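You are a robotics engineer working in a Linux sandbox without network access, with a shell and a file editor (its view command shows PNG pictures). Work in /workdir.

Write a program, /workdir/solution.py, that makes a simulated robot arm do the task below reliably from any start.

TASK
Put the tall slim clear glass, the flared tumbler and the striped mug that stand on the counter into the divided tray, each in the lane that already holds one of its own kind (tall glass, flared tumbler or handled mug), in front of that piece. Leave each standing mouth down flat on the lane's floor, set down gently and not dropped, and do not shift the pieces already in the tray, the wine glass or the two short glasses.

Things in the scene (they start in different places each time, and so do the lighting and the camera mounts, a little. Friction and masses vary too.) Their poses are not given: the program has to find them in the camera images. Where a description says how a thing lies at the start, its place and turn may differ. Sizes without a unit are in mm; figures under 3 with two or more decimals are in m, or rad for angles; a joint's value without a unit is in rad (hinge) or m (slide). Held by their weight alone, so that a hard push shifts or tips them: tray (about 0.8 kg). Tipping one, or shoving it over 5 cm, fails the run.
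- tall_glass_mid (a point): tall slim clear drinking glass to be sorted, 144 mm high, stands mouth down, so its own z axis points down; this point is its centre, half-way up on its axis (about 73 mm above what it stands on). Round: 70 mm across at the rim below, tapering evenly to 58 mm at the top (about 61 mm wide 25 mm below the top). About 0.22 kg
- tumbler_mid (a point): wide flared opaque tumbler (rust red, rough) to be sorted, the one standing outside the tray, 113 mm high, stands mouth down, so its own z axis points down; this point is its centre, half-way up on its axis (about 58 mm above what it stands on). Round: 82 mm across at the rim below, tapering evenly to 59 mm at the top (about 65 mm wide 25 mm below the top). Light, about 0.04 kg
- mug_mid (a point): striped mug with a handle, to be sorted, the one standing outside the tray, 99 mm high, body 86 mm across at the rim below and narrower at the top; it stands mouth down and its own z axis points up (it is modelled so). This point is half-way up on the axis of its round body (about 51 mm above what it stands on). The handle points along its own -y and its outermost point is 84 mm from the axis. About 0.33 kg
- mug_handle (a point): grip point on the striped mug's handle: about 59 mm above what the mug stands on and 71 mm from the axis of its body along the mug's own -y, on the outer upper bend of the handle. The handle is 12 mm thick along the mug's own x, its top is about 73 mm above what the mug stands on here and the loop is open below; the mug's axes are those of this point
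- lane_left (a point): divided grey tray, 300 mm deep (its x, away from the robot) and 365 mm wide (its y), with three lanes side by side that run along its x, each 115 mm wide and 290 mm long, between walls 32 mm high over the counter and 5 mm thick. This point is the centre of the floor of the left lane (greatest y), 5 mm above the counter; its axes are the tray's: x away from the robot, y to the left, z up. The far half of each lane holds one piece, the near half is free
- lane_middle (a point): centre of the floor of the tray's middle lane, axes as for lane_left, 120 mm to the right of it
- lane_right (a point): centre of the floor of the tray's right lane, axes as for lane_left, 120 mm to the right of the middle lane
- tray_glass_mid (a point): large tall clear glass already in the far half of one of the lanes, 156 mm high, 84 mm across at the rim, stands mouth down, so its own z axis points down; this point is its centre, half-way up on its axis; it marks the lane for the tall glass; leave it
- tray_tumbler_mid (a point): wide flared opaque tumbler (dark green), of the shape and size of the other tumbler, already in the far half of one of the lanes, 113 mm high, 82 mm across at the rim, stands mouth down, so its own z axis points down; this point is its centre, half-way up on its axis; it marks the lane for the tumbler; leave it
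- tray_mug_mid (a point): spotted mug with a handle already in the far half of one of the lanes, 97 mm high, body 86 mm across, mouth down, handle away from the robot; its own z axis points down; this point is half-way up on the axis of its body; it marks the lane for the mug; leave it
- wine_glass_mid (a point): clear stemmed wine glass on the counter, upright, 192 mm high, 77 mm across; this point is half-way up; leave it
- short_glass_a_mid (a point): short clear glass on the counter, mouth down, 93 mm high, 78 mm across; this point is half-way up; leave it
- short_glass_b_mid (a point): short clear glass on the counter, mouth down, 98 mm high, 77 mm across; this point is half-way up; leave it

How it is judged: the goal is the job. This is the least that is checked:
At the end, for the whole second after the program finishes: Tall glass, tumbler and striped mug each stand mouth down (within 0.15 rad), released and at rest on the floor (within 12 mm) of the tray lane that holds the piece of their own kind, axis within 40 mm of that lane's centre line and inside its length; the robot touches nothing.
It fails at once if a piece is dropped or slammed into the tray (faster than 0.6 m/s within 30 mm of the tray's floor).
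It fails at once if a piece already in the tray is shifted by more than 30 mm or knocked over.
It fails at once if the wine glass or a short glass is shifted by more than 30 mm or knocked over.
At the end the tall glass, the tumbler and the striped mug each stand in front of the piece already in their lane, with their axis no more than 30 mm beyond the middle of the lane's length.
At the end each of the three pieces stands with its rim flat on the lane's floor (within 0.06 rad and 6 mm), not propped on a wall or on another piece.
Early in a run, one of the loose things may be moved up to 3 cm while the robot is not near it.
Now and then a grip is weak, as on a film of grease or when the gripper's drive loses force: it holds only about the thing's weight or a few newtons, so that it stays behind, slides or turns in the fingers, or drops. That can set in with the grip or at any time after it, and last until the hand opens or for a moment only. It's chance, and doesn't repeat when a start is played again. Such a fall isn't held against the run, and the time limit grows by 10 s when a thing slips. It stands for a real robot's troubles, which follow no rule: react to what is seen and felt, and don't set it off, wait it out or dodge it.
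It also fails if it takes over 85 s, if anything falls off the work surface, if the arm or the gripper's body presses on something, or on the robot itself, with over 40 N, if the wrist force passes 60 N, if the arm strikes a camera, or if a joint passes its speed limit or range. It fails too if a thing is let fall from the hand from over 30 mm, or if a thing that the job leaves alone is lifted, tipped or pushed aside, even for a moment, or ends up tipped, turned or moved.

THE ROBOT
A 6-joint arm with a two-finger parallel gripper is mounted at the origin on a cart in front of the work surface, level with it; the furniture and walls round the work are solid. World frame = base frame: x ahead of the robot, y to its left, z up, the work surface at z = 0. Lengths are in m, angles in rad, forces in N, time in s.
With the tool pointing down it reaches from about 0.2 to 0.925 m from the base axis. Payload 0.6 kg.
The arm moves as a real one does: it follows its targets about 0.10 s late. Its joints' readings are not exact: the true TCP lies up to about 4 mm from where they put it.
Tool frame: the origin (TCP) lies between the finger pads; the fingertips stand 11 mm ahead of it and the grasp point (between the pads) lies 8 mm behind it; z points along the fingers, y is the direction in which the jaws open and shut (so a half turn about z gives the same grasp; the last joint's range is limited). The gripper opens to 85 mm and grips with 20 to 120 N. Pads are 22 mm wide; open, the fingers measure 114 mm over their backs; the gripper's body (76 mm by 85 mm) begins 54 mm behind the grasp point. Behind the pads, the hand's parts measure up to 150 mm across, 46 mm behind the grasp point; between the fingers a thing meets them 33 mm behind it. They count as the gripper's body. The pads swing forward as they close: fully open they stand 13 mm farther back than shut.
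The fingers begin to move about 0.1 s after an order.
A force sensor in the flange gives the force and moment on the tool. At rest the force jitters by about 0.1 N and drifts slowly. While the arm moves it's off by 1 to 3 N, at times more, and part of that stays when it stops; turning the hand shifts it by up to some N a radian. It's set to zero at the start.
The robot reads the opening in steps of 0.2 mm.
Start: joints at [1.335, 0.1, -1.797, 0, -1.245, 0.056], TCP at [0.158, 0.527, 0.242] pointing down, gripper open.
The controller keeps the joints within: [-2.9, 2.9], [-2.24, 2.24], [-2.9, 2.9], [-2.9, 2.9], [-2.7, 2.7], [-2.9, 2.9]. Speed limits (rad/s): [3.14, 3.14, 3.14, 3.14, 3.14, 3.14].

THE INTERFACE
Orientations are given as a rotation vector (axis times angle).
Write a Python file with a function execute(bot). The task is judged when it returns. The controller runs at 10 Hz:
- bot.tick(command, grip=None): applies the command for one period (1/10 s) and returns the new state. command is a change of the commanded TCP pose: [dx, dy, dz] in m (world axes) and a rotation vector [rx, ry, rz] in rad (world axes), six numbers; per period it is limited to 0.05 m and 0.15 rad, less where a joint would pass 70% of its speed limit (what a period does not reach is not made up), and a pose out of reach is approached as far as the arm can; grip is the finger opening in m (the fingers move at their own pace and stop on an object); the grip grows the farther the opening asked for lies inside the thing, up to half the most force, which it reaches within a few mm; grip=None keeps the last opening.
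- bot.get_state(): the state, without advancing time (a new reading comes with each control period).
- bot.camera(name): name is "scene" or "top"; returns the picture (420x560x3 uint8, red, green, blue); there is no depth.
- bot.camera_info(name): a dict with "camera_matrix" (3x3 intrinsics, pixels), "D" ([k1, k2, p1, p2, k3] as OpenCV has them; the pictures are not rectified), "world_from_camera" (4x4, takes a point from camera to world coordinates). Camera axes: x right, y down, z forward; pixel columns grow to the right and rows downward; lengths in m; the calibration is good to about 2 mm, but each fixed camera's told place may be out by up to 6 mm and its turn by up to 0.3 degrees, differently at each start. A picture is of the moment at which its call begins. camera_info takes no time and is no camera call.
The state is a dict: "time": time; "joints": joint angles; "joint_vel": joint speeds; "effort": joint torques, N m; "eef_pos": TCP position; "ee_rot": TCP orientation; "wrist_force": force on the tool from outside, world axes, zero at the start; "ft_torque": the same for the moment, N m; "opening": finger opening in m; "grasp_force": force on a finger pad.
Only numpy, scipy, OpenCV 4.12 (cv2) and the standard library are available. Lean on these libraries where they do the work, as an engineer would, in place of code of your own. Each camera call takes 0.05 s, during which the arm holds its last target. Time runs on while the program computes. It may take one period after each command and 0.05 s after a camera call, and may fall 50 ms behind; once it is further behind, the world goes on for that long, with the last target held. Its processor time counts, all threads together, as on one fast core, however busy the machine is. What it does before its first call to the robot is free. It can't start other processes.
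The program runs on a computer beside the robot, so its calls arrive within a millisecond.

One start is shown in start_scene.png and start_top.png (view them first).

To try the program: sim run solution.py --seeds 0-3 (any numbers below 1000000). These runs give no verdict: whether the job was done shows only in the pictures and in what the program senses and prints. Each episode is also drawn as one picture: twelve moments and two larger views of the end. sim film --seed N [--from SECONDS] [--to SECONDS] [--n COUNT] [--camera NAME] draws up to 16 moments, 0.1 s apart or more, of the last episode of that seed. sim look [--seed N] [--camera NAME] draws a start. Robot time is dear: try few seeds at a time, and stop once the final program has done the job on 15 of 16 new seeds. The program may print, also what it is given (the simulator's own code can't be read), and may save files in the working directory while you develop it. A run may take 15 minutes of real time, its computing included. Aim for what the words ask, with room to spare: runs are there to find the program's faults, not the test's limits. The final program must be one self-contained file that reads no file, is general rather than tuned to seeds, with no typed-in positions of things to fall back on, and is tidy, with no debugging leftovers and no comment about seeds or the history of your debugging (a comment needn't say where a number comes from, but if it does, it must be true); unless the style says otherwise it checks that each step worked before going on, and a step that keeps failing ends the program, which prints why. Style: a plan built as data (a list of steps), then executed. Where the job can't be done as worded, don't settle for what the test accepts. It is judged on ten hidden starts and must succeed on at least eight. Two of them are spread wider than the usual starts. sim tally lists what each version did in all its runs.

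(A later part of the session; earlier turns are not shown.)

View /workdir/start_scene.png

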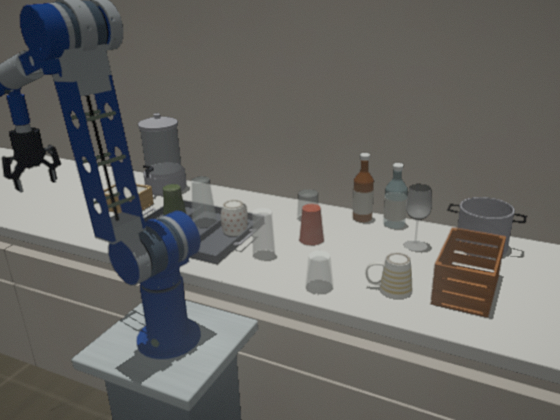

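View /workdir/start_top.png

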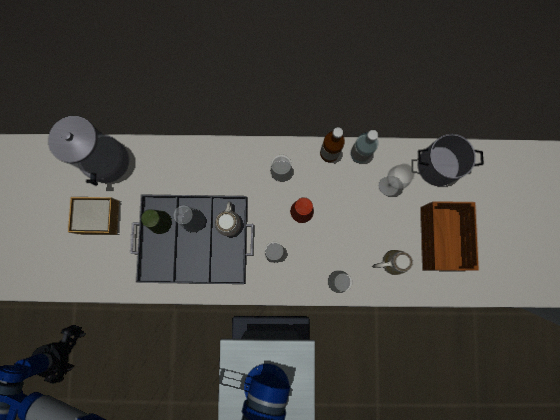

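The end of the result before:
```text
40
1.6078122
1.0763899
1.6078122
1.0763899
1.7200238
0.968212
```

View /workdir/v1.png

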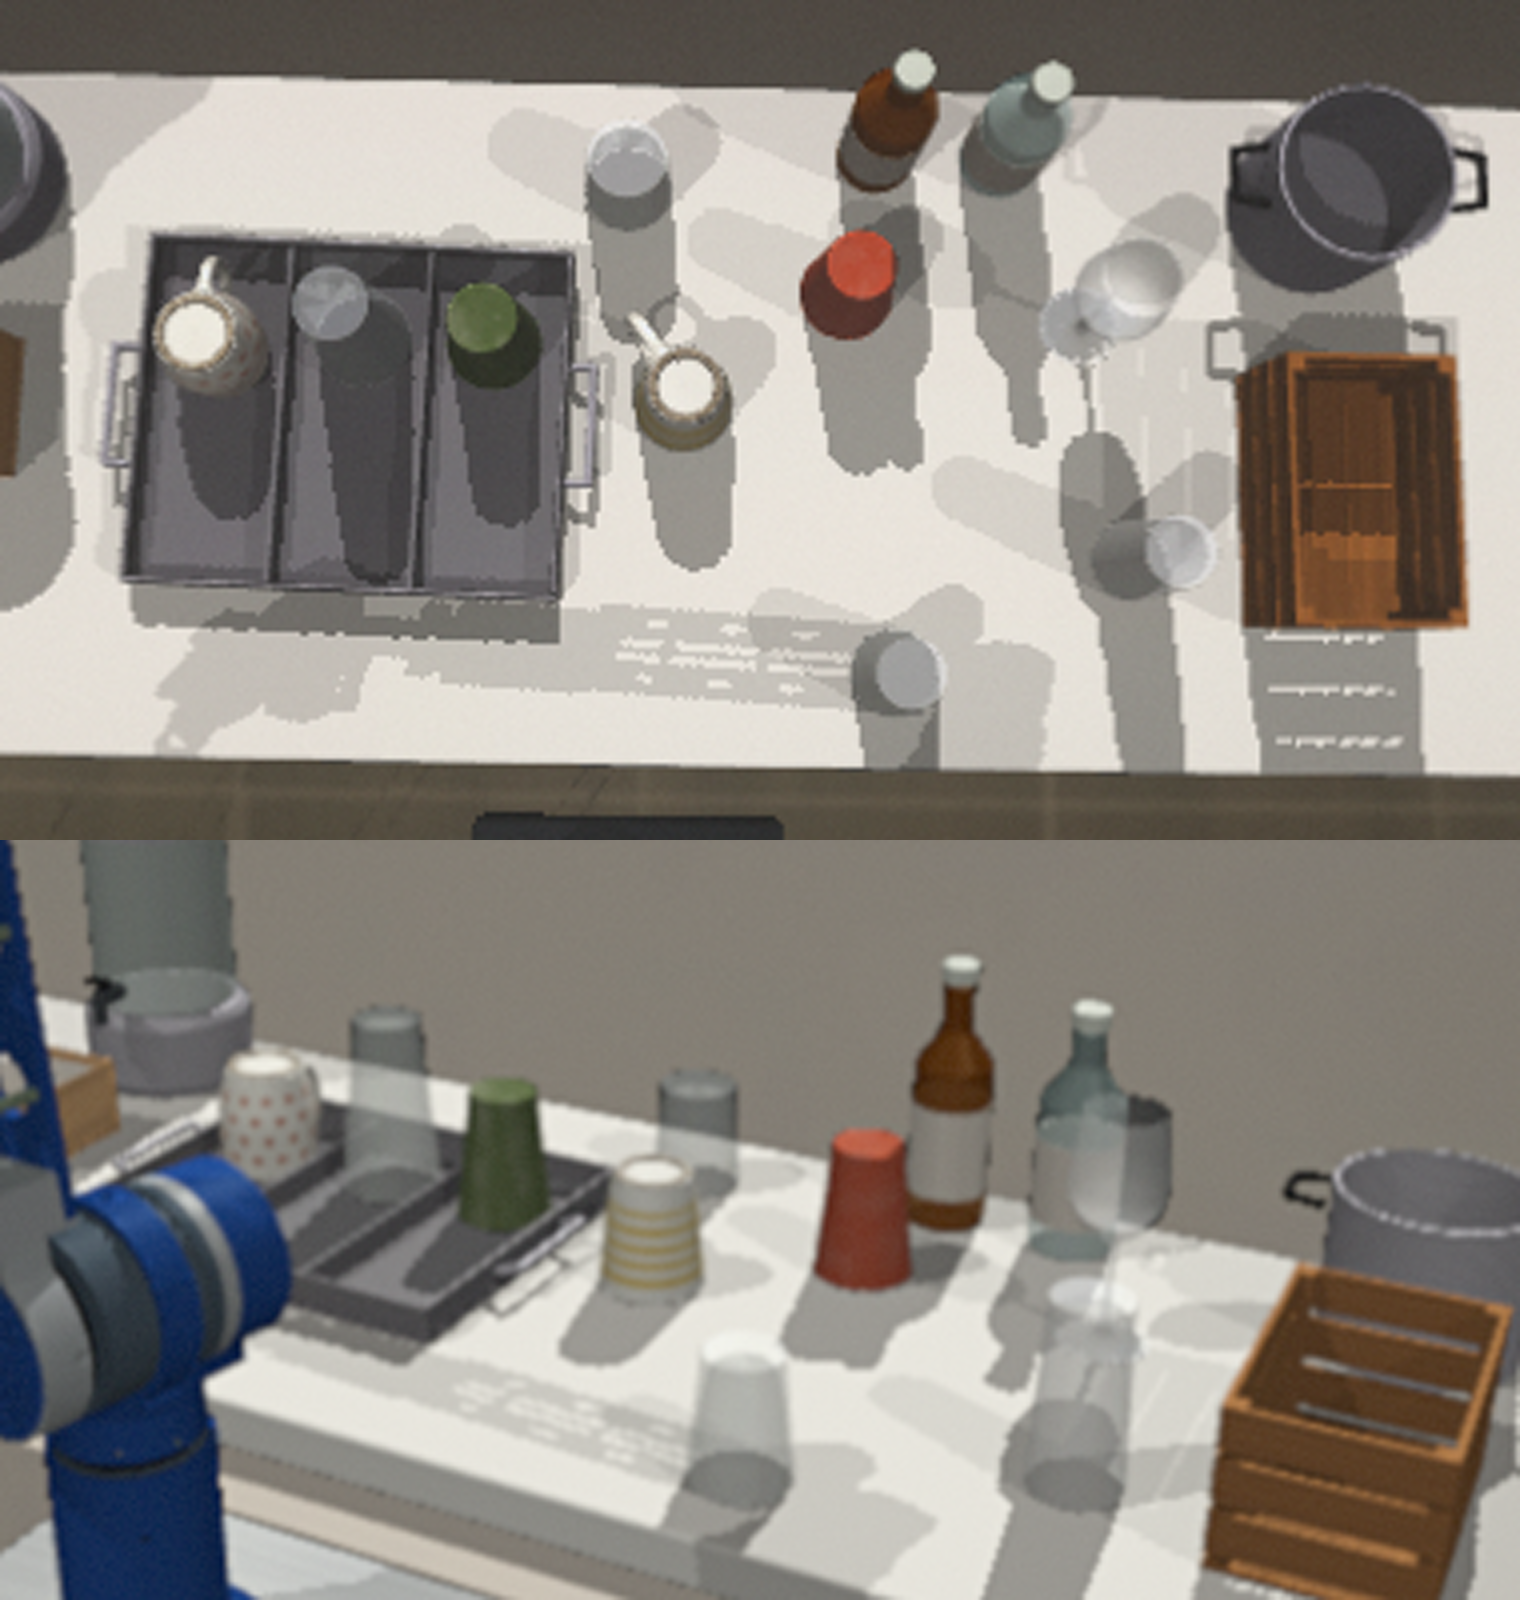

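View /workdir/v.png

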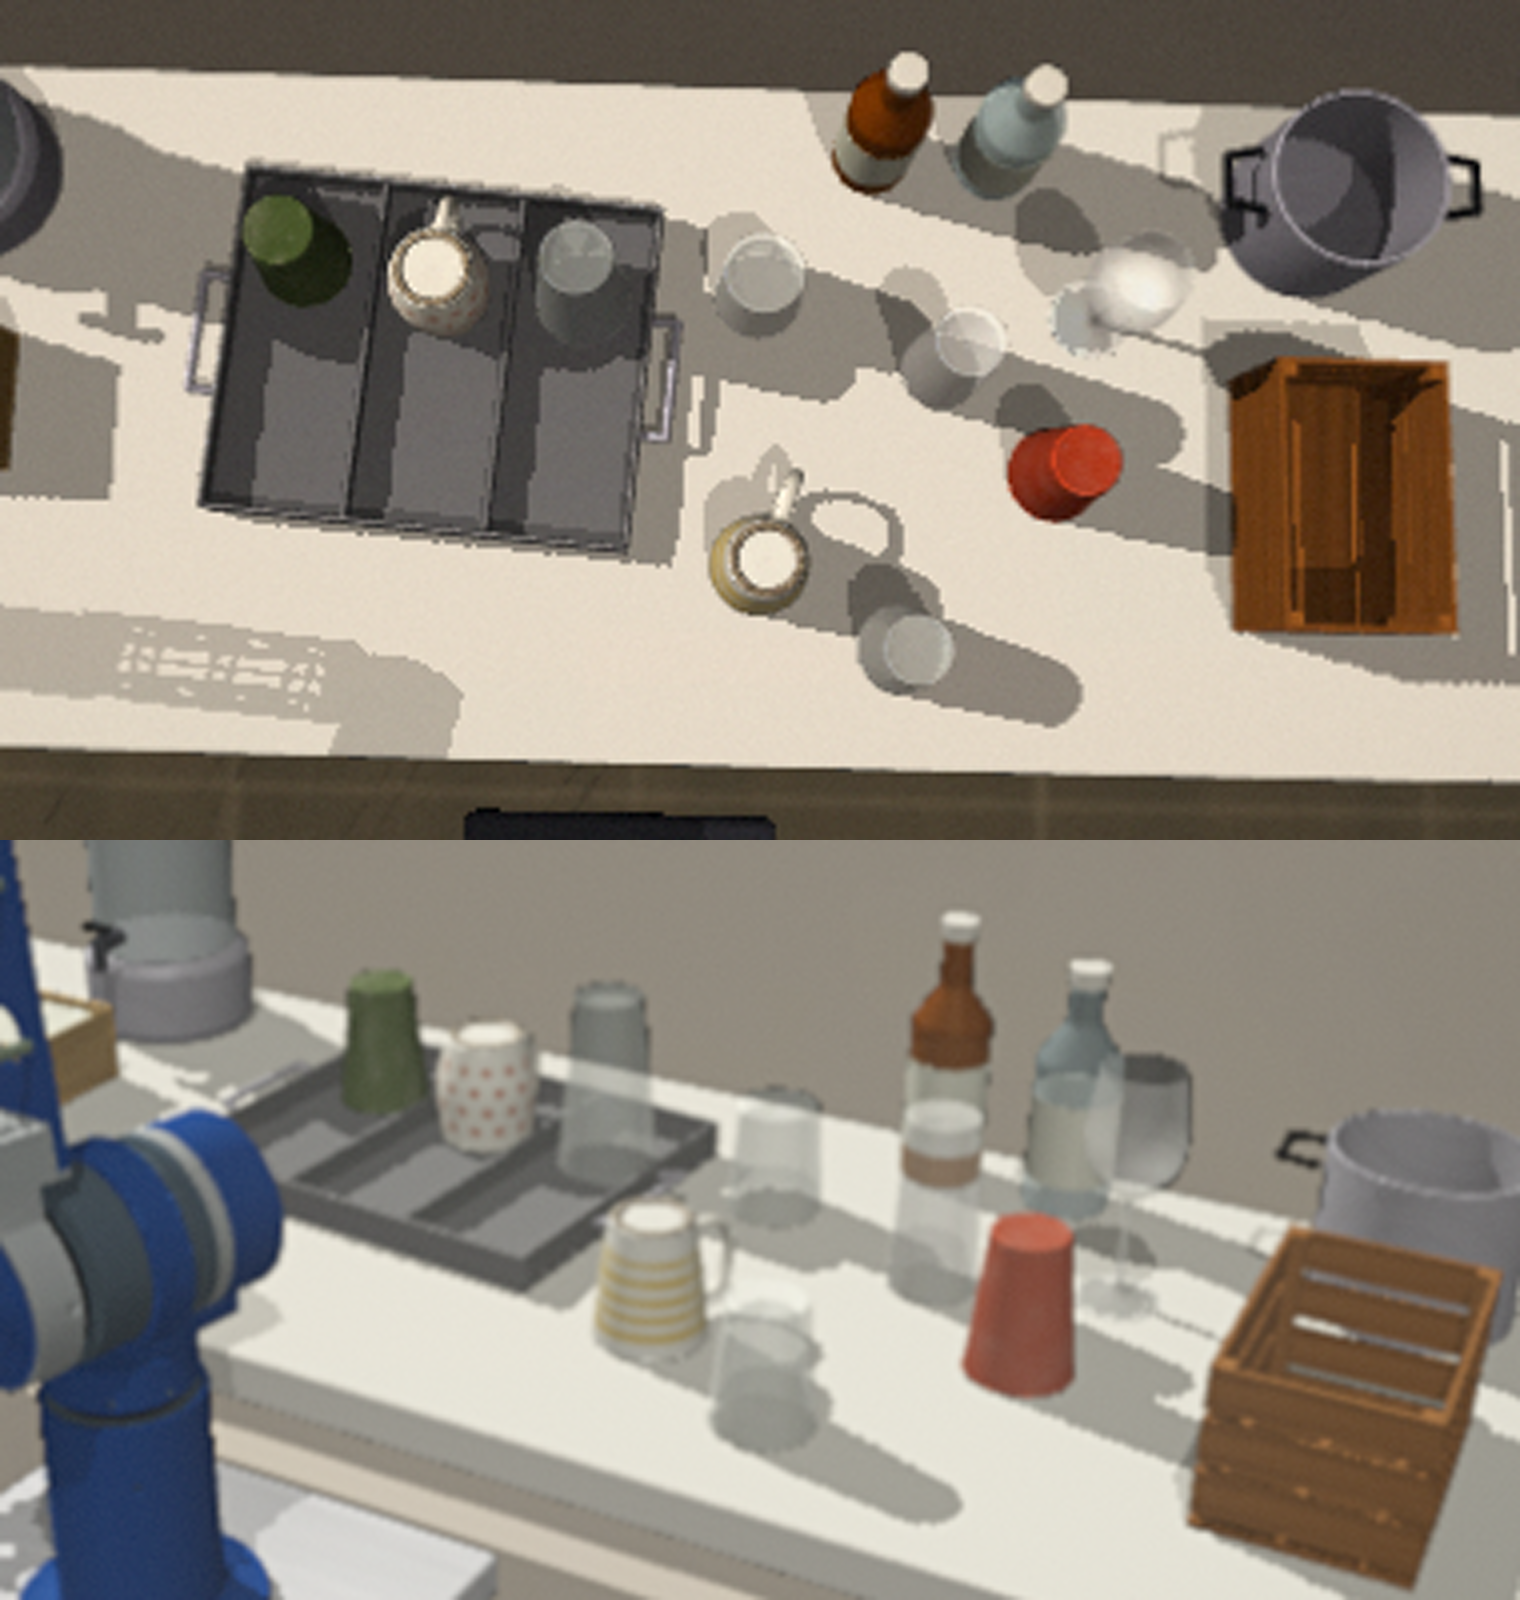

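```bash
cd /workdir; cat > dev/m1.py <<'E'
import pickle,cv2,numpy as np
def proj(info,P):
    T=info['world_from_camera'];K=info['camera_matrix']
    q=(P-T[:3,3])@T[:3,:3];n=q[...,:2]/q[...,2:];r2=(n**2).sum(-1,keepdims=True)
    return (n*(1+info['D'][0]*r2)*K[0,0]+K[:2,2]).astype(np.float32)
def load(s):
    d=pickle.load(open(f'data/{s}.pkl','rb'))
    for n in('top','scene'):
        a=np.mean(d[n],0).astype(np.float32); d[n]=a*220/np.percentile(a,92,axis=(0,1)).astype(np.float32)
    return d
def plan(d,z,x0,x1,y0,y1,r,n='top'):
    X,Y=np.meshgrid(np.arange(x1,x0,-r),np.arange(y1,y0,-r),indexing='ij')
    return cv2.remap(d[n],proj(d[n+'_info'],np.dstack([X,Y,X*0+z])),None,cv2.INTER_CUBIC),X,Y
def elev(d,p,w,h,r):
    v=p-d['scene_info']['world_from_camera'][:2,3];v/=np.linalg.norm(v);u=np.array([v[1],-v[0]])
    Z,S=np.meshgrid(np.arange(h,-0.03,-r),np.arange(-w,w,r),indexing='ij')
    return cv2.remap(d['scene'],proj(d['scene_info'],np.dstack([p[0]+S*u[0],p[1]+S*u[1],Z])),None,cv2.INTER_CUBIC)
if __name__=='__main__':
    D=[load(s) for s in range(40)]
    A=np.array([plan(d,0,-0.15,0.95,-0.85,0.85,0.001)[0] for d in D])
    m=np.clip(A.mean(0),0,255).astype(np.uint8)[...,::-1].copy()
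    for i in range(50,1100,100): m[i,::6]=(0,0,255)
    for i in range(50,1700,100): m[::6,i]=(0,0,255)
    cv2.imwrite('m.png',m)
    g=A.mean(-1)
    def e(p): return np.abs(np.gradient(cv2.GaussianBlur(p[None],(0,0),2)[0])).argmax()
    E=np.array([[e(a[650:720,300:600].mean(1)),e(a[650:720,1100:1400].mean(1)),e(a[790:850,900:990].mean(1)),e(a[830:900,980:1050].mean(0)),e(a[830:900,650:720].mean(0))] for a in g])
    print(E.mean(0),E.std(0));print((E-E.mean(0)).round().T)
E
python3 dev/m1.py
```

View /workdir/m.png

```text
[34.575 34.55  10.85  27.625 40.15 ] [3.96791822 3.5492957  3.51816714 4.41977092 4.26350795]
[[ -6.   3.  -6.   0.   2.  -2.   0.  -2.   0.  -9.  -2.   7.  -3.  -6.
    3.   1.   3.   4.  -4.  -4.   3.  -5.   0.  -4.   6.   5.   4.  -3.
    1.   4.   5.  -7.  -1.  -1.   2.   2.   4.  -4.  -5.  -2.]
 [ -2.   3.  -5.  -1.   6.   1.  -2.  -4.   1.  -7.  -1.   7.   0.  -4.
    0.   0.   2.   5.  -3.  -6.   1.  -5.   2.   0.   3.   2.   6.  -5.
   -2.   0.   3.  -7.  -1.   0.   2.   1.   3.  -5.  -4.  -2.]
 [ -4.   3.  -5.   1.   4.   0.  -1.  -3.   0.  -7.   0.   6.  -1.  -4.
    2.   0.   3.   5.  -3.  -4.   3.  -4.   1.  -2.   3.   1.   6.  -3.
   -1.   2.   4.  -7.  -1.   1.   3.   3.   5.  -5.  -5.  -2.]
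 [  0.  -7.  -2.   7.  -3.  -1.   5.   2.   3.  -2.  -3.   2.  -5.  -2.
   -4.  -1.   5.  -3.  -6.  -6.   9.  -6.   2.   1.  -7.   3.  -4.   5.
   -4.   1.   5.  -2. -10.   0.   7.   1.   4.  -1.  -3.   5.]
 [ -1.  -5.  -2.   7.  -2.   1.   4.   2.   3.  -2.  -3.   2.  -4.  -0.
   -2.  -1.   7.  -1.  -4.  -4.   8.  -6.   1.   2.  -6.   5.  -4.   5.
   -4.   2.   7.  -2. -10.  -0.   8.  -0.   4.  -1.  -3.   5.]]
```

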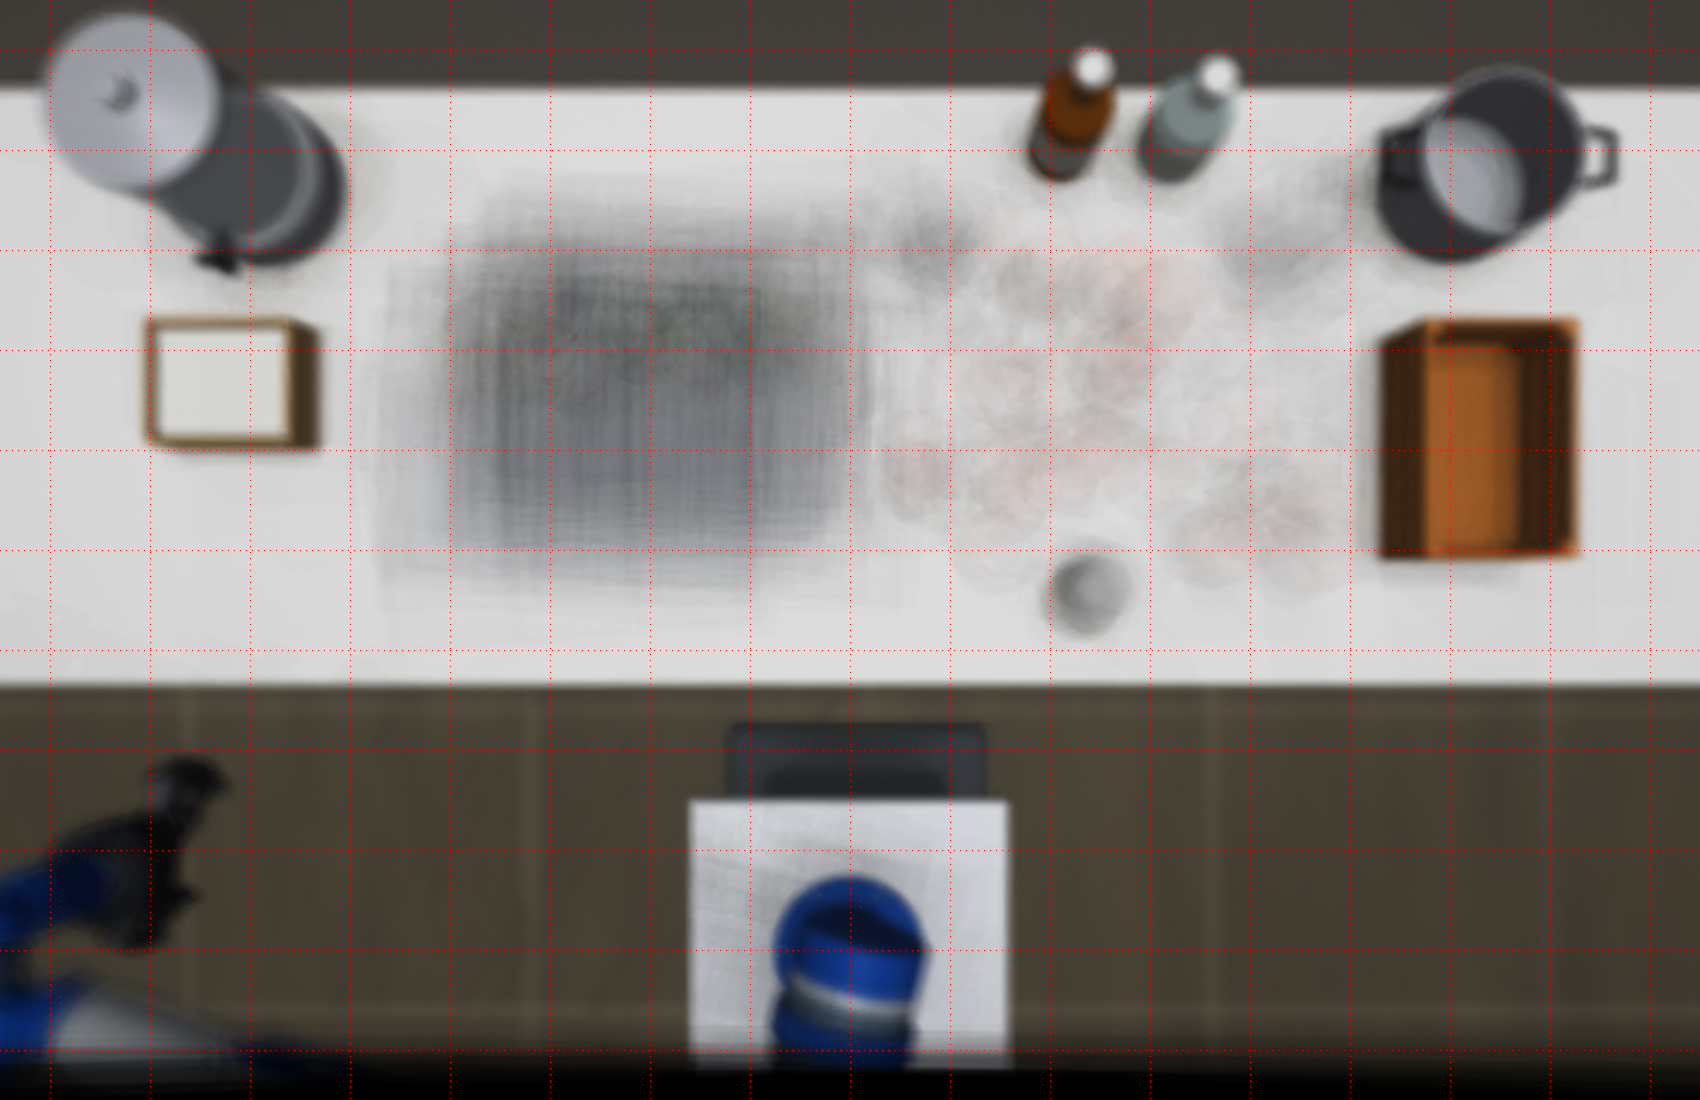

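```bash
cd /workdir; cat > dev/core.py <<'E'
from dataclasses import dataclass
import cv2
import numpy as np
from scipy.spatial.transform import Rotation

@dataclass(frozen=True)
class Shape:
    profile: tuple
    rings: tuple
    base: float = 0.0
    @property
    def height(self): return self.profile[-1][0]
    @property
    def radius(self): return max(r for _, r in self.profile)
    def radius_at(self, z): return np.interp(z, *np.array(self.profile).T)

SHAPES = {
 'glass': Shape(((0,.035),(.144,.029)), ((.144,.029),)),
 'tumbler': Shape(((0,.041),(.113,.0295)), ((.113,.0295),)),
 'mug': Shape(((0,.043),(.099,.032)), ((.099,.024),(.099,.031))),
 'short_a': Shape(((0,.039),(.093,.030)), ((.093,.029),)),
 'short_b': Shape(((0,.0385),(.098,.033)), ((.098,.033),)),
 'wine': Shape(((0,.033),(.006,.004),(.088,.004),(.1,.025),(.115,.035),(.135,.0385),(.192,.032)), ((.192,.032),)),
 'bottle': Shape(((0,.033),(.15,.033),(.19,.013),(.235,.014)), ((.235,.016),)),
 'tray_glass': Shape(((0,.042),(.156,.030)), ((.156,.029),),.005),
 'tray_tumbler': Shape(((0,.041),(.113,.0295)), ((.113,.0295),),.005),
 'tray_mug': Shape(((0,.041),(.05,.043),(.085,.039),(.097,.03)), ((.097,.025),(.097,.032)),.005),
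}
def unit(a): return np.stack([np.cos(a), np.sin(a)], -1)
def lift(xy, z):
    xy = np.asarray(xy, float)
    return np.concatenate([xy, np.broadcast_to(z, xy.shape[:-1])[..., None]], -1)
def sample(image, pixels):
    return cv2.remap(image, pixels.astype(np.float32), None, cv2.INTER_LINEAR)
def square_grid(reach, step):
    t = np.arange(-reach, reach + step / 2, step)
    return np.stack(np.meshgrid(t, t, indexing='ij'), -1).reshape(-1, 2)

class Camera:
    def __init__(self, info):
        self.K = np.array(info['camera_matrix']); self.D = np.array(info['D'])
        pose = np.array(info['world_from_camera'])
        self.R, self.centre = pose[:3, :3], pose[:3, 3]
        self.shift = np.zeros(2)
    def project(self, points):
        q = (points - self.centre) @ self.R
        n = q[..., :2] / q[..., 2:]
        r2 = (n * n).sum(-1, keepdims=True)
        k1, k2, _, _, k3 = self.D
        return n * (1 + r2 * (k1 + r2 * (k2 + r2 * k3))) * np.diag(self.K)[:2] + self.K[:2, 2] + self.shift
    def set_image(self, image):
        image = image.astype(np.float32)
        g = lift(square_grid(1,.05)*(.25,.6)+(.55,0),0.)
        c = sample(image, self.project(g)[None])[0]
        b = c.sum(1)
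        white = np.median(c[b>=np.percentile(b,70)],0)
        self.rgb = image / white
        s = cv2.GaussianBlur(np.sqrt(self.rgb + .02), (0,0), .6)
        gx = cv2.Scharr(s, cv2.CV_32F, 1, 0, scale=1/32); gy = cv2.Scharr(s, cv2.CV_32F, 0, 1, scale=1/32)
        m = np.full((1,3),1/3)
        xx, yy, xy = (cv2.transform(v, m) for v in (gx*gx, gy*gy, gx*gy))
        e = xx + yy
        d = np.dstack([xx-yy, 2*xy])
        self.direction = d / (e + .005**2)[...,None]
        self.ridge = d / (np.sqrt((e+1e-9)*(cv2.GaussianBlur(e,(0,0),1.5) + .005**2)))[...,None]
    def outline(self, shape, xy):
        to_cam = self.centre[:2] - xy
        dist, bearing = np.hypot(*to_cam) + 1e-6, np.arctan2(to_cam[1], to_cam[0])
        def facing(z):
            r = shape.radius_at(z); slope = (shape.radius_at(z+1e-4) - r)/1e-4
            return (r + slope*(self.centre[2]-z))/dist
        def point(z, r, a):
            return lift(xy + np.asarray(r)[...,None]*unit(bearing + a), z + shape.base)
        P, Q = [], []
        a = np.linspace(-np.pi, np.pi, 48, endpoint=False); da = np.pi/48
        for z, r in shape.rings:
            P.append(point(z, r, a-da)); Q.append(point(z, r, a+da))
        seen = a[np.cos(a) > facing(0.)]
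        P.append(point(0., shape.radius_at(0), seen-da)); Q.append(point(0., shape.radius_at(0), seen+da))
        z = np.arange(.0025, shape.height-.002, .005); z = z[np.abs(facing(z)) < 1]
        for side in (-1, 1):
            b = side*np.arccos(facing(z))
            P.append(point(z-.0025, shape.radius_at(z-.0025), b)); Q.append(point(z+.0025, shape.radius_at(z+.0025), b))
        return np.concatenate(P), np.concatenate(Q)
    def match(self, segments, shifts, field=None):
        p, q = (self.project(s) for s in segments)
        t = q - p
        w = np.hypot(*t.T)
        want = -unit(2*np.arctan2(t[:,1], t[:,0])) * (w / w.sum())[:,None]
        f = sample(self.ridge if field is None else field, (p+q)/2 + shifts[:,None])
        return f.reshape(len(shifts), -1) @ want.ravel()
    def score(self, shape, xy, moves):
        z = shape.height*.75
        shifts = self.project(lift(xy+moves, z)) - self.project(lift(xy, z))
        return self.match(self.outline(shape, xy), shifts)

def fit(cams, shape, xy, reach):
    for r, st in ((reach,.002),(.002,.0005)):
        mv = square_grid(r, st)
        s = np.array([c.score(shape, xy, mv) for c in cams]); i = s.sum(0).argmax()
        xy = xy + mv[i]
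    return xy, s[:,i]
def line(a,b,step=.006):
    p = np.linspace(a,b,int(np.linalg.norm(np.subtract(a,b))/step)+2); return p[:-1],p[1:]
def lines(L): return tuple(np.concatenate(x) for x in zip(*[line(a,b) for a,b in L]))
def dense(cams, shape):
    mv = square_grid(.048,.004); P=[];S=[]
    for x in np.arange(.33,.85,.1):
        for y in np.arange(-.55,.56,.1):
            xy=np.array([x,y]);P.append(xy+mv);S.append(sum(c.score(shape,xy,mv) for c in cams))
    return np.concatenate(P),np.concatenate(S)
E
cat > dev/m2.py <<'E'
import sys;sys.path.insert(0,'dev')
from core import *
import pickle,time
acc={}
for s in range(40):
    d=pickle.load(open(f'data/{s}.pkl','rb'))
    top,sc=[Camera(d[n+'_info']) for n in('top','scene')]
    top.set_image(np.mean(d['top'],0));sc.set_image(np.mean(d['scene'],0))
    pl=lines([((-.08,.16,0),(.15,.16,0)),((.15,.16,0),(.15,-.16,0)),((.15,-.16,0),(-.08,-.16,0))])
    g=square_grid(5,.2);m=top.match(pl,g);top.shift=g[m.argmax()]
    out=f'{s} plate {m.max():.2f} {top.shift.round(1)}'
    t=time.time();P,S=dense([top],SHAPES['tumbler']);t=time.time()-t
    c=sample(top.rgb,top.project(lift(P,.113)).reshape(-1,625,2)).reshape(-1,3)
    red=(c[:,0]>2.2*c[:,1])&(c[:,0]>.5)&(c[:,2]>.5*c[:,1]);gr=(c[:,1]>1.1*c[:,0])&(c[:,1]>1.4*c[:,2])
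    sh=[]
    for k,mask in(('tumbler',red),('tray_tumbler',gr)):
        xy,q=fit([top],SHAPES[k],P[(S*mask).argmax()],.006)
        g=square_grid(7,.25);m=sc.match(sc.outline(SHAPES[k],xy),g);sh.append(g[m.argmax()])
        out+=f' {k} {q.round(2)} {m.max():.2f} {sh[-1]}'
        if k=='tumbler':R={k:xy}
        else:R[k]=xy
    sc.shift=sh[0]
    for k,box in (('glass',None),('mug',None),('short_a',(.36,-.235,.05)),('short_b',(.7,-.085,.1)),('wine',(.68,-.4,.1)),('bottle',(.8,-.21,.02)),('bottle2',(.8,-.32,.02)),('tray_glass',(.6,.25,.25)),('tray_mug',(.6,.25,.25))):
        sp=SHAPES[k.strip('2')]
        P,S=dense([top,sc],sp)
        box=box or (.5,-.27,.27)
        S=S*(np.abs(P-box[:2]).max(1)<box[2])
        R[k],q=fit([top,sc],sp,P[S.argmax()],.006);out+=f' {k} {q.round(2)}'
    print(out)
    for k,p in R.items():
        v=p-sc.centre[:2];v/=np.linalg.norm(v);u=np.array([v[1],-v[0]])
        Z,U=np.meshgrid(np.arange(.27,-.03,-.0005),np.arange(-.05,.05,.0005),indexing='ij')
        a=sample(sc.rgb,sc.project(lift(p+U[...,None]*u,Z)))
        X,Y=np.meshgrid(np.arange(.05,-.05,-.0005),np.arange(.05,-.05,-.0005),indexing='ij')
        b=sample(top.rgb,top.project(lift(np.dstack([X,Y])+p,SHAPES[k.strip('2')].height)))
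        acc.setdefault(k,[]).append(np.vstack([a[:600],b]))
m=np.clip(np.hstack([np.mean(v,0) for v in acc.values()])*220,0,255).astype(np.uint8)[...,::-1].copy()
m[0::20,0::20]=(0,0,255);m[40:600:100,::4]=(255,0,0)
cv2.imwrite('m.png',m);print(t)
E
python3 dev/m2.py
```

View /workdir/m.png

```text
0 plate 1.30 [-0.8 -1.4] tumbler [1.27] 1.05 [ 0.5  -0.25] tray_tumbler [1.04] 0.77 [ 0.25 -0.75] glass [0.88 0.76] mug [0.91 0.76] short_a [1.21 0.68] short_b [0.7  0.49] wine [0.53 0.63] bottle [1.1  0.54] bottle2 [0.63 0.32] tray_glass [0.94 0.57] tray_mug [0.77 0.78]
1 plate 1.31 [-2.2  1.2] tumbler [1.28] 1.02 [-0.25 -0.5 ] tray_tumbler [1.23] 0.81 [-0.25 -0.75] glass [0.86 0.53] mug [1.02 0.79] short_a [0.82 0.58] short_b [0.77 0.77] wine [0.45 0.97] bottle [1.18 0.66] bottle2 [0.65 0.33] tray_glass [0.99 0.65] tray_mug [0.79 0.57]
2 plate 1.27 [-1.  -1.2] tumbler [1.25] 0.90 [-3.  -0.5] tray_tumbler [0.99] 0.71 [-3.   -0.25] glass [0.9  0.77] mug [0.84 0.88] short_a [1.19 0.56] short_b [0.82 0.57] wine [0.61 0.66] bottle [1.2  0.61] bottle2 [0.67 0.23] tray_glass [0.97 0.5 ] tray_mug [0.8  0.62]
3 plate 1.34 [1.6 0.2] tumbler [1.31] 0.96 [-1.  0.] tray_tumbler [1.18] 0.66 [-0.5  0.5] glass [0.83 0.93] mug [1.02 1.04] short_a [0.97 0.79] short_b [0.91 0.68] wine [0.5  0.76] bottle [1.27 0.48] bottle2 [0.85 0.3 ] tray_glass [1.04 0.6 ] tray_mug [0.82 0.63]
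4 plate 1.29 [-1.2  1.4] tumbler [1.28] 1.07 [-2.   -0.25] tray_tumbler [1.15] 0.75 [-2.5  0. ] glass [0.95 0.79] mug [1.01 1.  ] short_a [1.03 0.75] short_b [1.02 0.87] wine [0.75 0.5 ] bottle [1.22 0.6 ] bottle2 [0.64 0.34] tray_glass [0.81 0.57] tray_mug [0.87 0.74]
5 plate 1.29 [-0.4  0. ] tumbler [1.28] 1.02 [-1.   -0.25] tray_tumbler [1.13] 0.74 [-1.5  0. ] glass [0.87 0.86] mug [1.03 0.88] short_a [0.94 0.78] short_b [0.91 0.37] wine [0.48 0.81] bottle [1.23 0.5 ] bottle2 [0.69 0.43] tray_glass [0.91 0.55] tray_mug [0.93 0.74]
6 plate 1.37 [1.2 0. ] tumbler [1.32] 0.90 [-1.25 -1.75] tray_tumbler [1.16] 0.73 [-0.75 -1.75] glass [1.03 0.85] mug [1.07 1.08] short_a [1.02 0.69] short_b [1.   0.79] wine [0.64 0.96] bottle [1.25 0.51] bottle2 [0.73 0.39] tray_glass [0.69 0.57] tray_mug [0.85 0.61]
7 plate 1.33 [ 0.  -0.8] tumbler [1.32] 1.01 [0.25 1.  ] tray_tumbler [1.15] 0.66 [0.25 1.  ] glass [0.88 0.68] mug [0.91 0.98] short_a [0.98 0.75] short_b [0.89 0.66] wine [0.68 0.65] bottle [1.21 0.49] bottle2 [0.82 0.32] tray_glass [1.   0.59] tray_mug [0.87 0.53]
8 plate 1.36 [0.4 0.2] tumbler [1.32] 1.06 [ 1. -2.] tray_tumbler [1.21] 0.76 [ 0.75 -2.  ] glass [0.89 0.98] mug [1.07 0.68] short_a [1.08 0.82] short_b [0.91 0.58] wine [0.41 0.91] bottle [1.23 0.55] bottle2 [0.79 0.4 ] tray_glass [0.9  0.69] tray_mug [0.83 0.67]
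9 plate 1.34 [-0.8 -2.4] tumbler [1.28] 1.00 [-1.5  -1.75] tray_tumbler [1.2] 0.69 [-1.5  -1.25] glass [0.79 0.82] mug [1.   0.87] short_a [0.94 0.75] short_b [0.79 0.66] wine [0.77 0.87] bottle [1.24 0.65] bottle2 [0.83 0.3 ] tray_glass [0.83 0.57] tray_mug [0.81 0.65]
10 plate 1.29 [-1.  0.] tumbler [1.28] 1.13 [-0.25 -2.  ] tray_tumbler [1.18] 0.88 [ 0. -2.] glass [0.78 0.8 ] mug [0.95 0.8 ] short_a [0.85 0.63] short_b [0.86 0.57] wine [0.57 0.83] bottle [1.2 0.7] bottle2 [0.7  0.41] tray_glass [1.13 0.58] tray_mug [0.82 0.51]
11 plate 1.28 [0.2 2. ] tumbler [1.24] 0.98 [-1.    1.75] tray_tumbler [1.1] 0.62 [-1.25  2.  ] glass [0.78 0.86] mug [0.98 0.91] short_a [1.01 0.66] short_b [0.84 0.7 ] wine [0.46 0.66] bottle [1.21 0.5 ] bottle2 [0.7 0.4] tray_glass [1.08 0.77] tray_mug [0.76 0.87]
12 plate 1.32 [-1.8 -0.4] tumbler [1.29] 0.76 [ 0.25 -0.75] tray_tumbler [1.16] 0.68 [0.25 0.  ] glass [0.89 0.94] mug [1.09 0.96] short_a [1.03 0.75] short_b [0.99 0.76] wine [0.67 0.84] bottle [1.21 0.49] bottle2 [0.76 0.29] tray_glass [0.88 0.4 ] tray_mug [0.89 0.65]
13 plate 1.27 [-0.6 -1.2] tumbler [1.31] 1.07 [ 0.25 -0.75] tray_tumbler [1.24] 0.79 [ 0.   -0.75] glass [0.72 0.89] mug [0.98 0.74] short_a [0.98 0.79] short_b [0.84 0.47] wine [0.58 0.71] bottle [1.2  0.61] bottle2 [0.82 0.14] tray_glass [0.87 0.65] tray_mug [0.84 0.72]
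14 plate 1.23 [-1.4  0.8] tumbler [1.27] 1.11 [-2.25 -1.25] tray_tumbler [1.18] 1.00 [-1.75 -1.25] glass [0.91 0.64] mug [1.   0.51] short_a [0.82 0.78] short_b [0.81 0.51] wine [0.54 0.78] bottle [1.15 0.61] bottle2 [0.71 0.41] tray_glass [1.18 0.68] tray_mug [0.88 0.5 ]
15 plate 1.39 [-0.8  0.2] tumbler [1.29] 1.04 [ 1.5  -0.25] tray_tumbler [1.07] 0.67 [ 1.75 -1.25] glass [0.91 0.86] mug [1.11 0.92] short_a [1.02 0.67] short_b [0.95 0.67] wine [0.68 0.8 ] bottle [1.26 0.52] bottle2 [0.74 0.39] tray_glass [0.81 0.51] tray_mug [0.9  0.56]
16 plate 1.38 [1.6 0.8] tumbler [1.28] 0.94 [-0.25 -0.75] tray_tumbler [1.19] 0.81 [ 0.25 -0.25] glass [0.91 1.03] mug [1.07 0.93] short_a [1.03 0.7 ] short_b [0.94 0.57] wine [0.6  0.78] bottle [1.23 0.6 ] bottle2 [0.83 0.35] tray_glass [0.93 0.46] tray_mug [0.88 0.59]
17 plate 1.32 [-1.   1.8] tumbler [1.24] 1.01 [-2.25 -0.5 ] tray_tumbler [1.06] 0.79 [-2.5  0. ] glass [0.79 0.97] mug [0.97 0.92] short_a [0.92 0.66] short_b [0.86 0.85] wine [0.81 0.74] bottle [1.22 0.69] bottle2 [0.7  0.29] tray_glass [0.95 0.63] tray_mug [0.74 0.61]
18 plate 1.17 [-1.8 -1. ] tumbler [1.29] 1.05 [ 2.25 -0.5 ] tray_tumbler [1.05] 0.77 [ 1.5  -0.75] glass [0.72 1.01] mug [1.04 0.93] short_a [0.95 0.74] short_b [0.91 0.64] wine [0.61 0.71] bottle [1.21 0.51] bottle2 [0.77 0.28] tray_glass [0.98 0.54] tray_mug [0.82 0.54]
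19 plate 1.29 [-2.  -1.2] tumbler [1.3] 0.91 [-2.  2.] tray_tumbler [1.22] 0.81 [-2.    2.25] glass [0.78 1.04] mug [1.07 0.88] short_a [0.97 0.78] short_b [0.97 0.58] wine [0.6  0.85] bottle [1.2  0.68] bottle2 [0.71 0.49] tray_glass [1.04 0.63] tray_mug [0.85 0.63]
20 plate 1.35 [2.4 1.2] tumbler [1.21] 0.88 [ 1.75 -1.  ] tray_tumbler [0.95] 0.65 [ 1.75 -1.5 ] glass [0.76 0.82] mug [0.9  0.65] short_a [0.67 0.56] short_b [0.74 0.54] wine [0.35 0.65] bottle [0.99 0.62] bottle2 [0.5  0.32] tray_glass [1.06 0.62] tray_mug [0.99 0.56]
21 plate 1.35 [-2.  -1.2] tumbler [1.29] 0.66 [-1.   -3.75] tray_tumbler [1.14] 0.62 [-1.   -3.75] glass [0.93 0.86] mug [1.08 0.95] short_a [0.89 0.68] short_b [0.98 0.85] wine [0.36 0.85] bottle [1.19 0.52] bottle2 [0.79 0.31] tray_glass [0.93 0.49] tray_mug [0.84 0.8 ]
22 plate 1.37 [0.2 0.6] tumbler [1.3] 1.12 [-1.25  2.25] tray_tumbler [1.04] 0.59 [-1.25  2.75] glass [0.99 0.95] mug [0.96 1.  ] short_a [1.03 0.67] short_b [0.93 0.77] wine [0.64 0.72] bottle [1.2  0.44] bottle2 [0.74 0.3 ] tray_glass [0.91 0.53] tray_mug [0.88 0.62]
23 plate 1.28 [ 0.  -0.6] tumbler [1.25] 1.07 [-0.5  -1.25] tray_tumbler [1.16] 0.81 [-0.75 -1.  ] glass [0.77 0.76] mug [0.92 0.86] short_a [1.01 0.49] short_b [0.79 0.53] wine [0.4  0.52] bottle [1.13 0.73] bottle2 [0.6  0.34] tray_glass [0.9  0.62] tray_mug [0.79 0.76]
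24 plate 1.38 [-2.4  1.4] tumbler [1.29] 1.02 [-1.75  2.  ] tray_tumbler [1.14] 0.69 [-1.75  2.  ] glass [0.88 0.91] mug [1.01 1.02] short_a [1.   0.68] short_b [0.98 0.52] wine [0.7  0.85] bottle [1.22 0.62] bottle2 [0.69 0.41] tray_glass [0.89 0.53] tray_mug [0.92 0.56]
25 plate 1.30 [1.  0.8] tumbler [1.26] 1.01 [3.25 1.75] tray_tumbler [1.11] 0.77 [3.25 1.75] glass [0.96 0.53] mug [1.   0.86] short_a [0.8  0.66] short_b [0.91 0.62] wine [0.63 0.49] bottle [1.2  0.61] bottle2 [0.64 0.37] tray_glass [0.86 0.57] tray_mug [0.79 0.66]
26 plate 1.33 [-1.8  2. ] tumbler [1.26] 1.06 [-4.25  1.25] tray_tumbler [1.04] 0.54 [-4.    1.75] glass [0.98 0.55] mug [1.   0.95] short_a [0.96 0.58] short_b [0.95 0.61] wine [0.56 0.88] bottle [1.2  0.58] bottle2 [0.76 0.33] tray_glass [1.01 0.67] tray_mug [0.85 0.65]
27 plate 1.32 [ 1.2 -1. ] tumbler [1.25] 0.67 [-0.5  0.5] tray_tumbler [1.18] 0.79 [-0.25  0.75] glass [0.87 0.84] mug [1.07 0.88] short_a [1.02 0.75] short_b [0.95 0.58] wine [0.66 0.72] bottle [1.23 0.51] bottle2 [0.91 0.21] tray_glass [0.83 0.55] tray_mug [0.87 0.57]
28 plate 1.35 [-1.8  0.2] tumbler [1.3] 1.08 [-1.5   2.25] tray_tumbler [1.18] 0.73 [-0.75  1.5 ] glass [0.93 0.5 ] mug [1.02 0.58] short_a [1.04 0.64] short_b [0.81 0.37] wine [0.65 0.82] bottle [1.19 0.64] bottle2 [0.75 0.36] tray_glass [0.81 0.35] tray_mug [0.76 0.56]
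29 plate 1.31 [0.2 0.8] tumbler [1.29] 1.02 [ 3.75 -1.5 ] tray_tumbler [1.07] 0.64 [ 3.25 -1.25] glass [0.91 1.06] mug [0.98 0.86] short_a [0.95 0.87] short_b [0.88 0.95] wine [0.61 0.62] bottle [1.19 0.48] bottle2 [0.69 0.47] tray_glass [1.15 0.53] tray_mug [0.62 0.66]
30 plate 1.24 [1.4 1.4] tumbler [1.17] 0.88 [ 1.5  -0.25] tray_tumbler [1.04] 0.72 [ 1.5 -0.5] glass [0.89 0.54] mug [1.04 0.67] short_a [0.81 0.59] short_b [0.83 0.6 ] wine [0.5  0.82] bottle [1.09 0.59] bottle2 [0.59 0.43] tray_glass [0.85 0.59] tray_mug [0.82 0.62]
31 plate 1.38 [-0.8 -1.8] tumbler [1.26] 0.99 [-1.75 -0.25] tray_tumbler [1.18] 0.66 [-1.5   0.25] glass [0.96 0.85] mug [1.03 0.74] short_a [0.95 0.69] short_b [0.95 0.48] wine [0.62 0.79] bottle [1.24 0.69] bottle2 [0.85 0.26] tray_glass [0.85 0.56] tray_mug [0.75 0.59]
32 plate 1.36 [-3.4  0.2] tumbler [1.3] 1.08 [-0.75  1.75] tray_tumbler [1.16] 0.76 [-0.75  2.5 ] glass [0.88 0.87] mug [0.99 1.09] short_a [1.05 0.74] short_b [0.93 0.78] wine [0.55 0.77] bottle [1.24 0.72] bottle2 [0.72 0.48] tray_glass [0.93 0.58] tray_mug [0.85 0.59]
33 plate 1.39 [-0.4  0.4] tumbler [1.29] 1.14 [2.25 0.75] tray_tumbler [1.18] 0.74 [2.   0.75] glass [0.99 0.41] mug [1.01 0.87] short_a [0.94 0.56] short_b [0.96 0.71] wine [0.56 0.79] bottle [1.2  0.71] bottle2 [0.72 0.35] tray_glass [0.95 0.52] tray_mug [0.66 0.51]
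34 plate 1.35 [2.  0.8] tumbler [1.29] 1.07 [-1.5  -0.25] tray_tumbler [1.09] 0.76 [-1.5   0.25] glass [0.93 0.64] mug [1.09 1.05] short_a [1.01 0.71] short_b [0.91 0.35] wine [0.68 0.75] bottle [1.23 0.69] bottle2 [0.75 0.36] tray_glass [1.03 0.55] tray_mug [0.83 0.61]
35 plate 1.27 [-0.2  1. ] tumbler [1.27] 1.13 [2.5  1.25] tray_tumbler [1.08] 0.50 [2.25 1.75] glass [1.15 0.87] mug [0.94 0.95] short_a [0.99 0.59] short_b [0.97 0.79] wine [0.64 0.77] bottle [1.21 0.68] bottle2 [0.7  0.35] tray_glass [0.65 0.48] tray_mug [0.79 0.62]
36 plate 1.37 [1.  1.4] tumbler [1.23] 1.11 [ 0.   -0.75] tray_tumbler [1.1] 0.71 [ 0.75 -1.  ] glass [0.91 0.89] mug [1.05 0.93] short_a [0.99 0.58] short_b [0.97 0.89] wine [0.6  0.83] bottle [1.22 0.62] bottle2 [0.74 0.31] tray_glass [0.88 0.53] tray_mug [0.85 0.57]
37 plate 1.37 [-0.6 -1.4] tumbler [1.3] 1.16 [0.5  0.75] tray_tumbler [1.06] 0.65 [1.25 1.5 ] glass [0.99 0.58] mug [1.07 0.83] short_a [1.23 0.74] short_b [0.93 0.54] wine [0.58 0.89] bottle [1.24 0.65] bottle2 [0.7 0.3] tray_glass [0.81 0.47] tray_mug [0.77 0.65]
38 plate 1.30 [-1.4 -1.2] tumbler [1.29] 1.00 [1.5  1.25] tray_tumbler [1.14] 0.76 [1.25 1.75] glass [0.94 0.86] mug [0.96 0.94] short_a [1.11 0.56] short_b [0.99 0.64] wine [0.69 0.69] bottle [1.22 0.57] bottle2 [0.64 0.31] tray_glass [0.72 0.52] tray_mug [0.85 0.57]
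39 plate 1.35 [ 0.8 -0.6] tumbler [1.27] 1.04 [ 2.5 -1.5] tray_tumbler [1.19] 0.60 [ 3. -1.] glass [0.92 0.68] mug [1.1  0.87] short_a [1.01 0.69] short_b [1.03 0.69] wine [0.7  0.73] bottle [1.25 0.56] bottle2 [0.7 0.4] tray_glass [0.99 0.59] tray_mug [0.84 0.71]
0.10544252395629883
```

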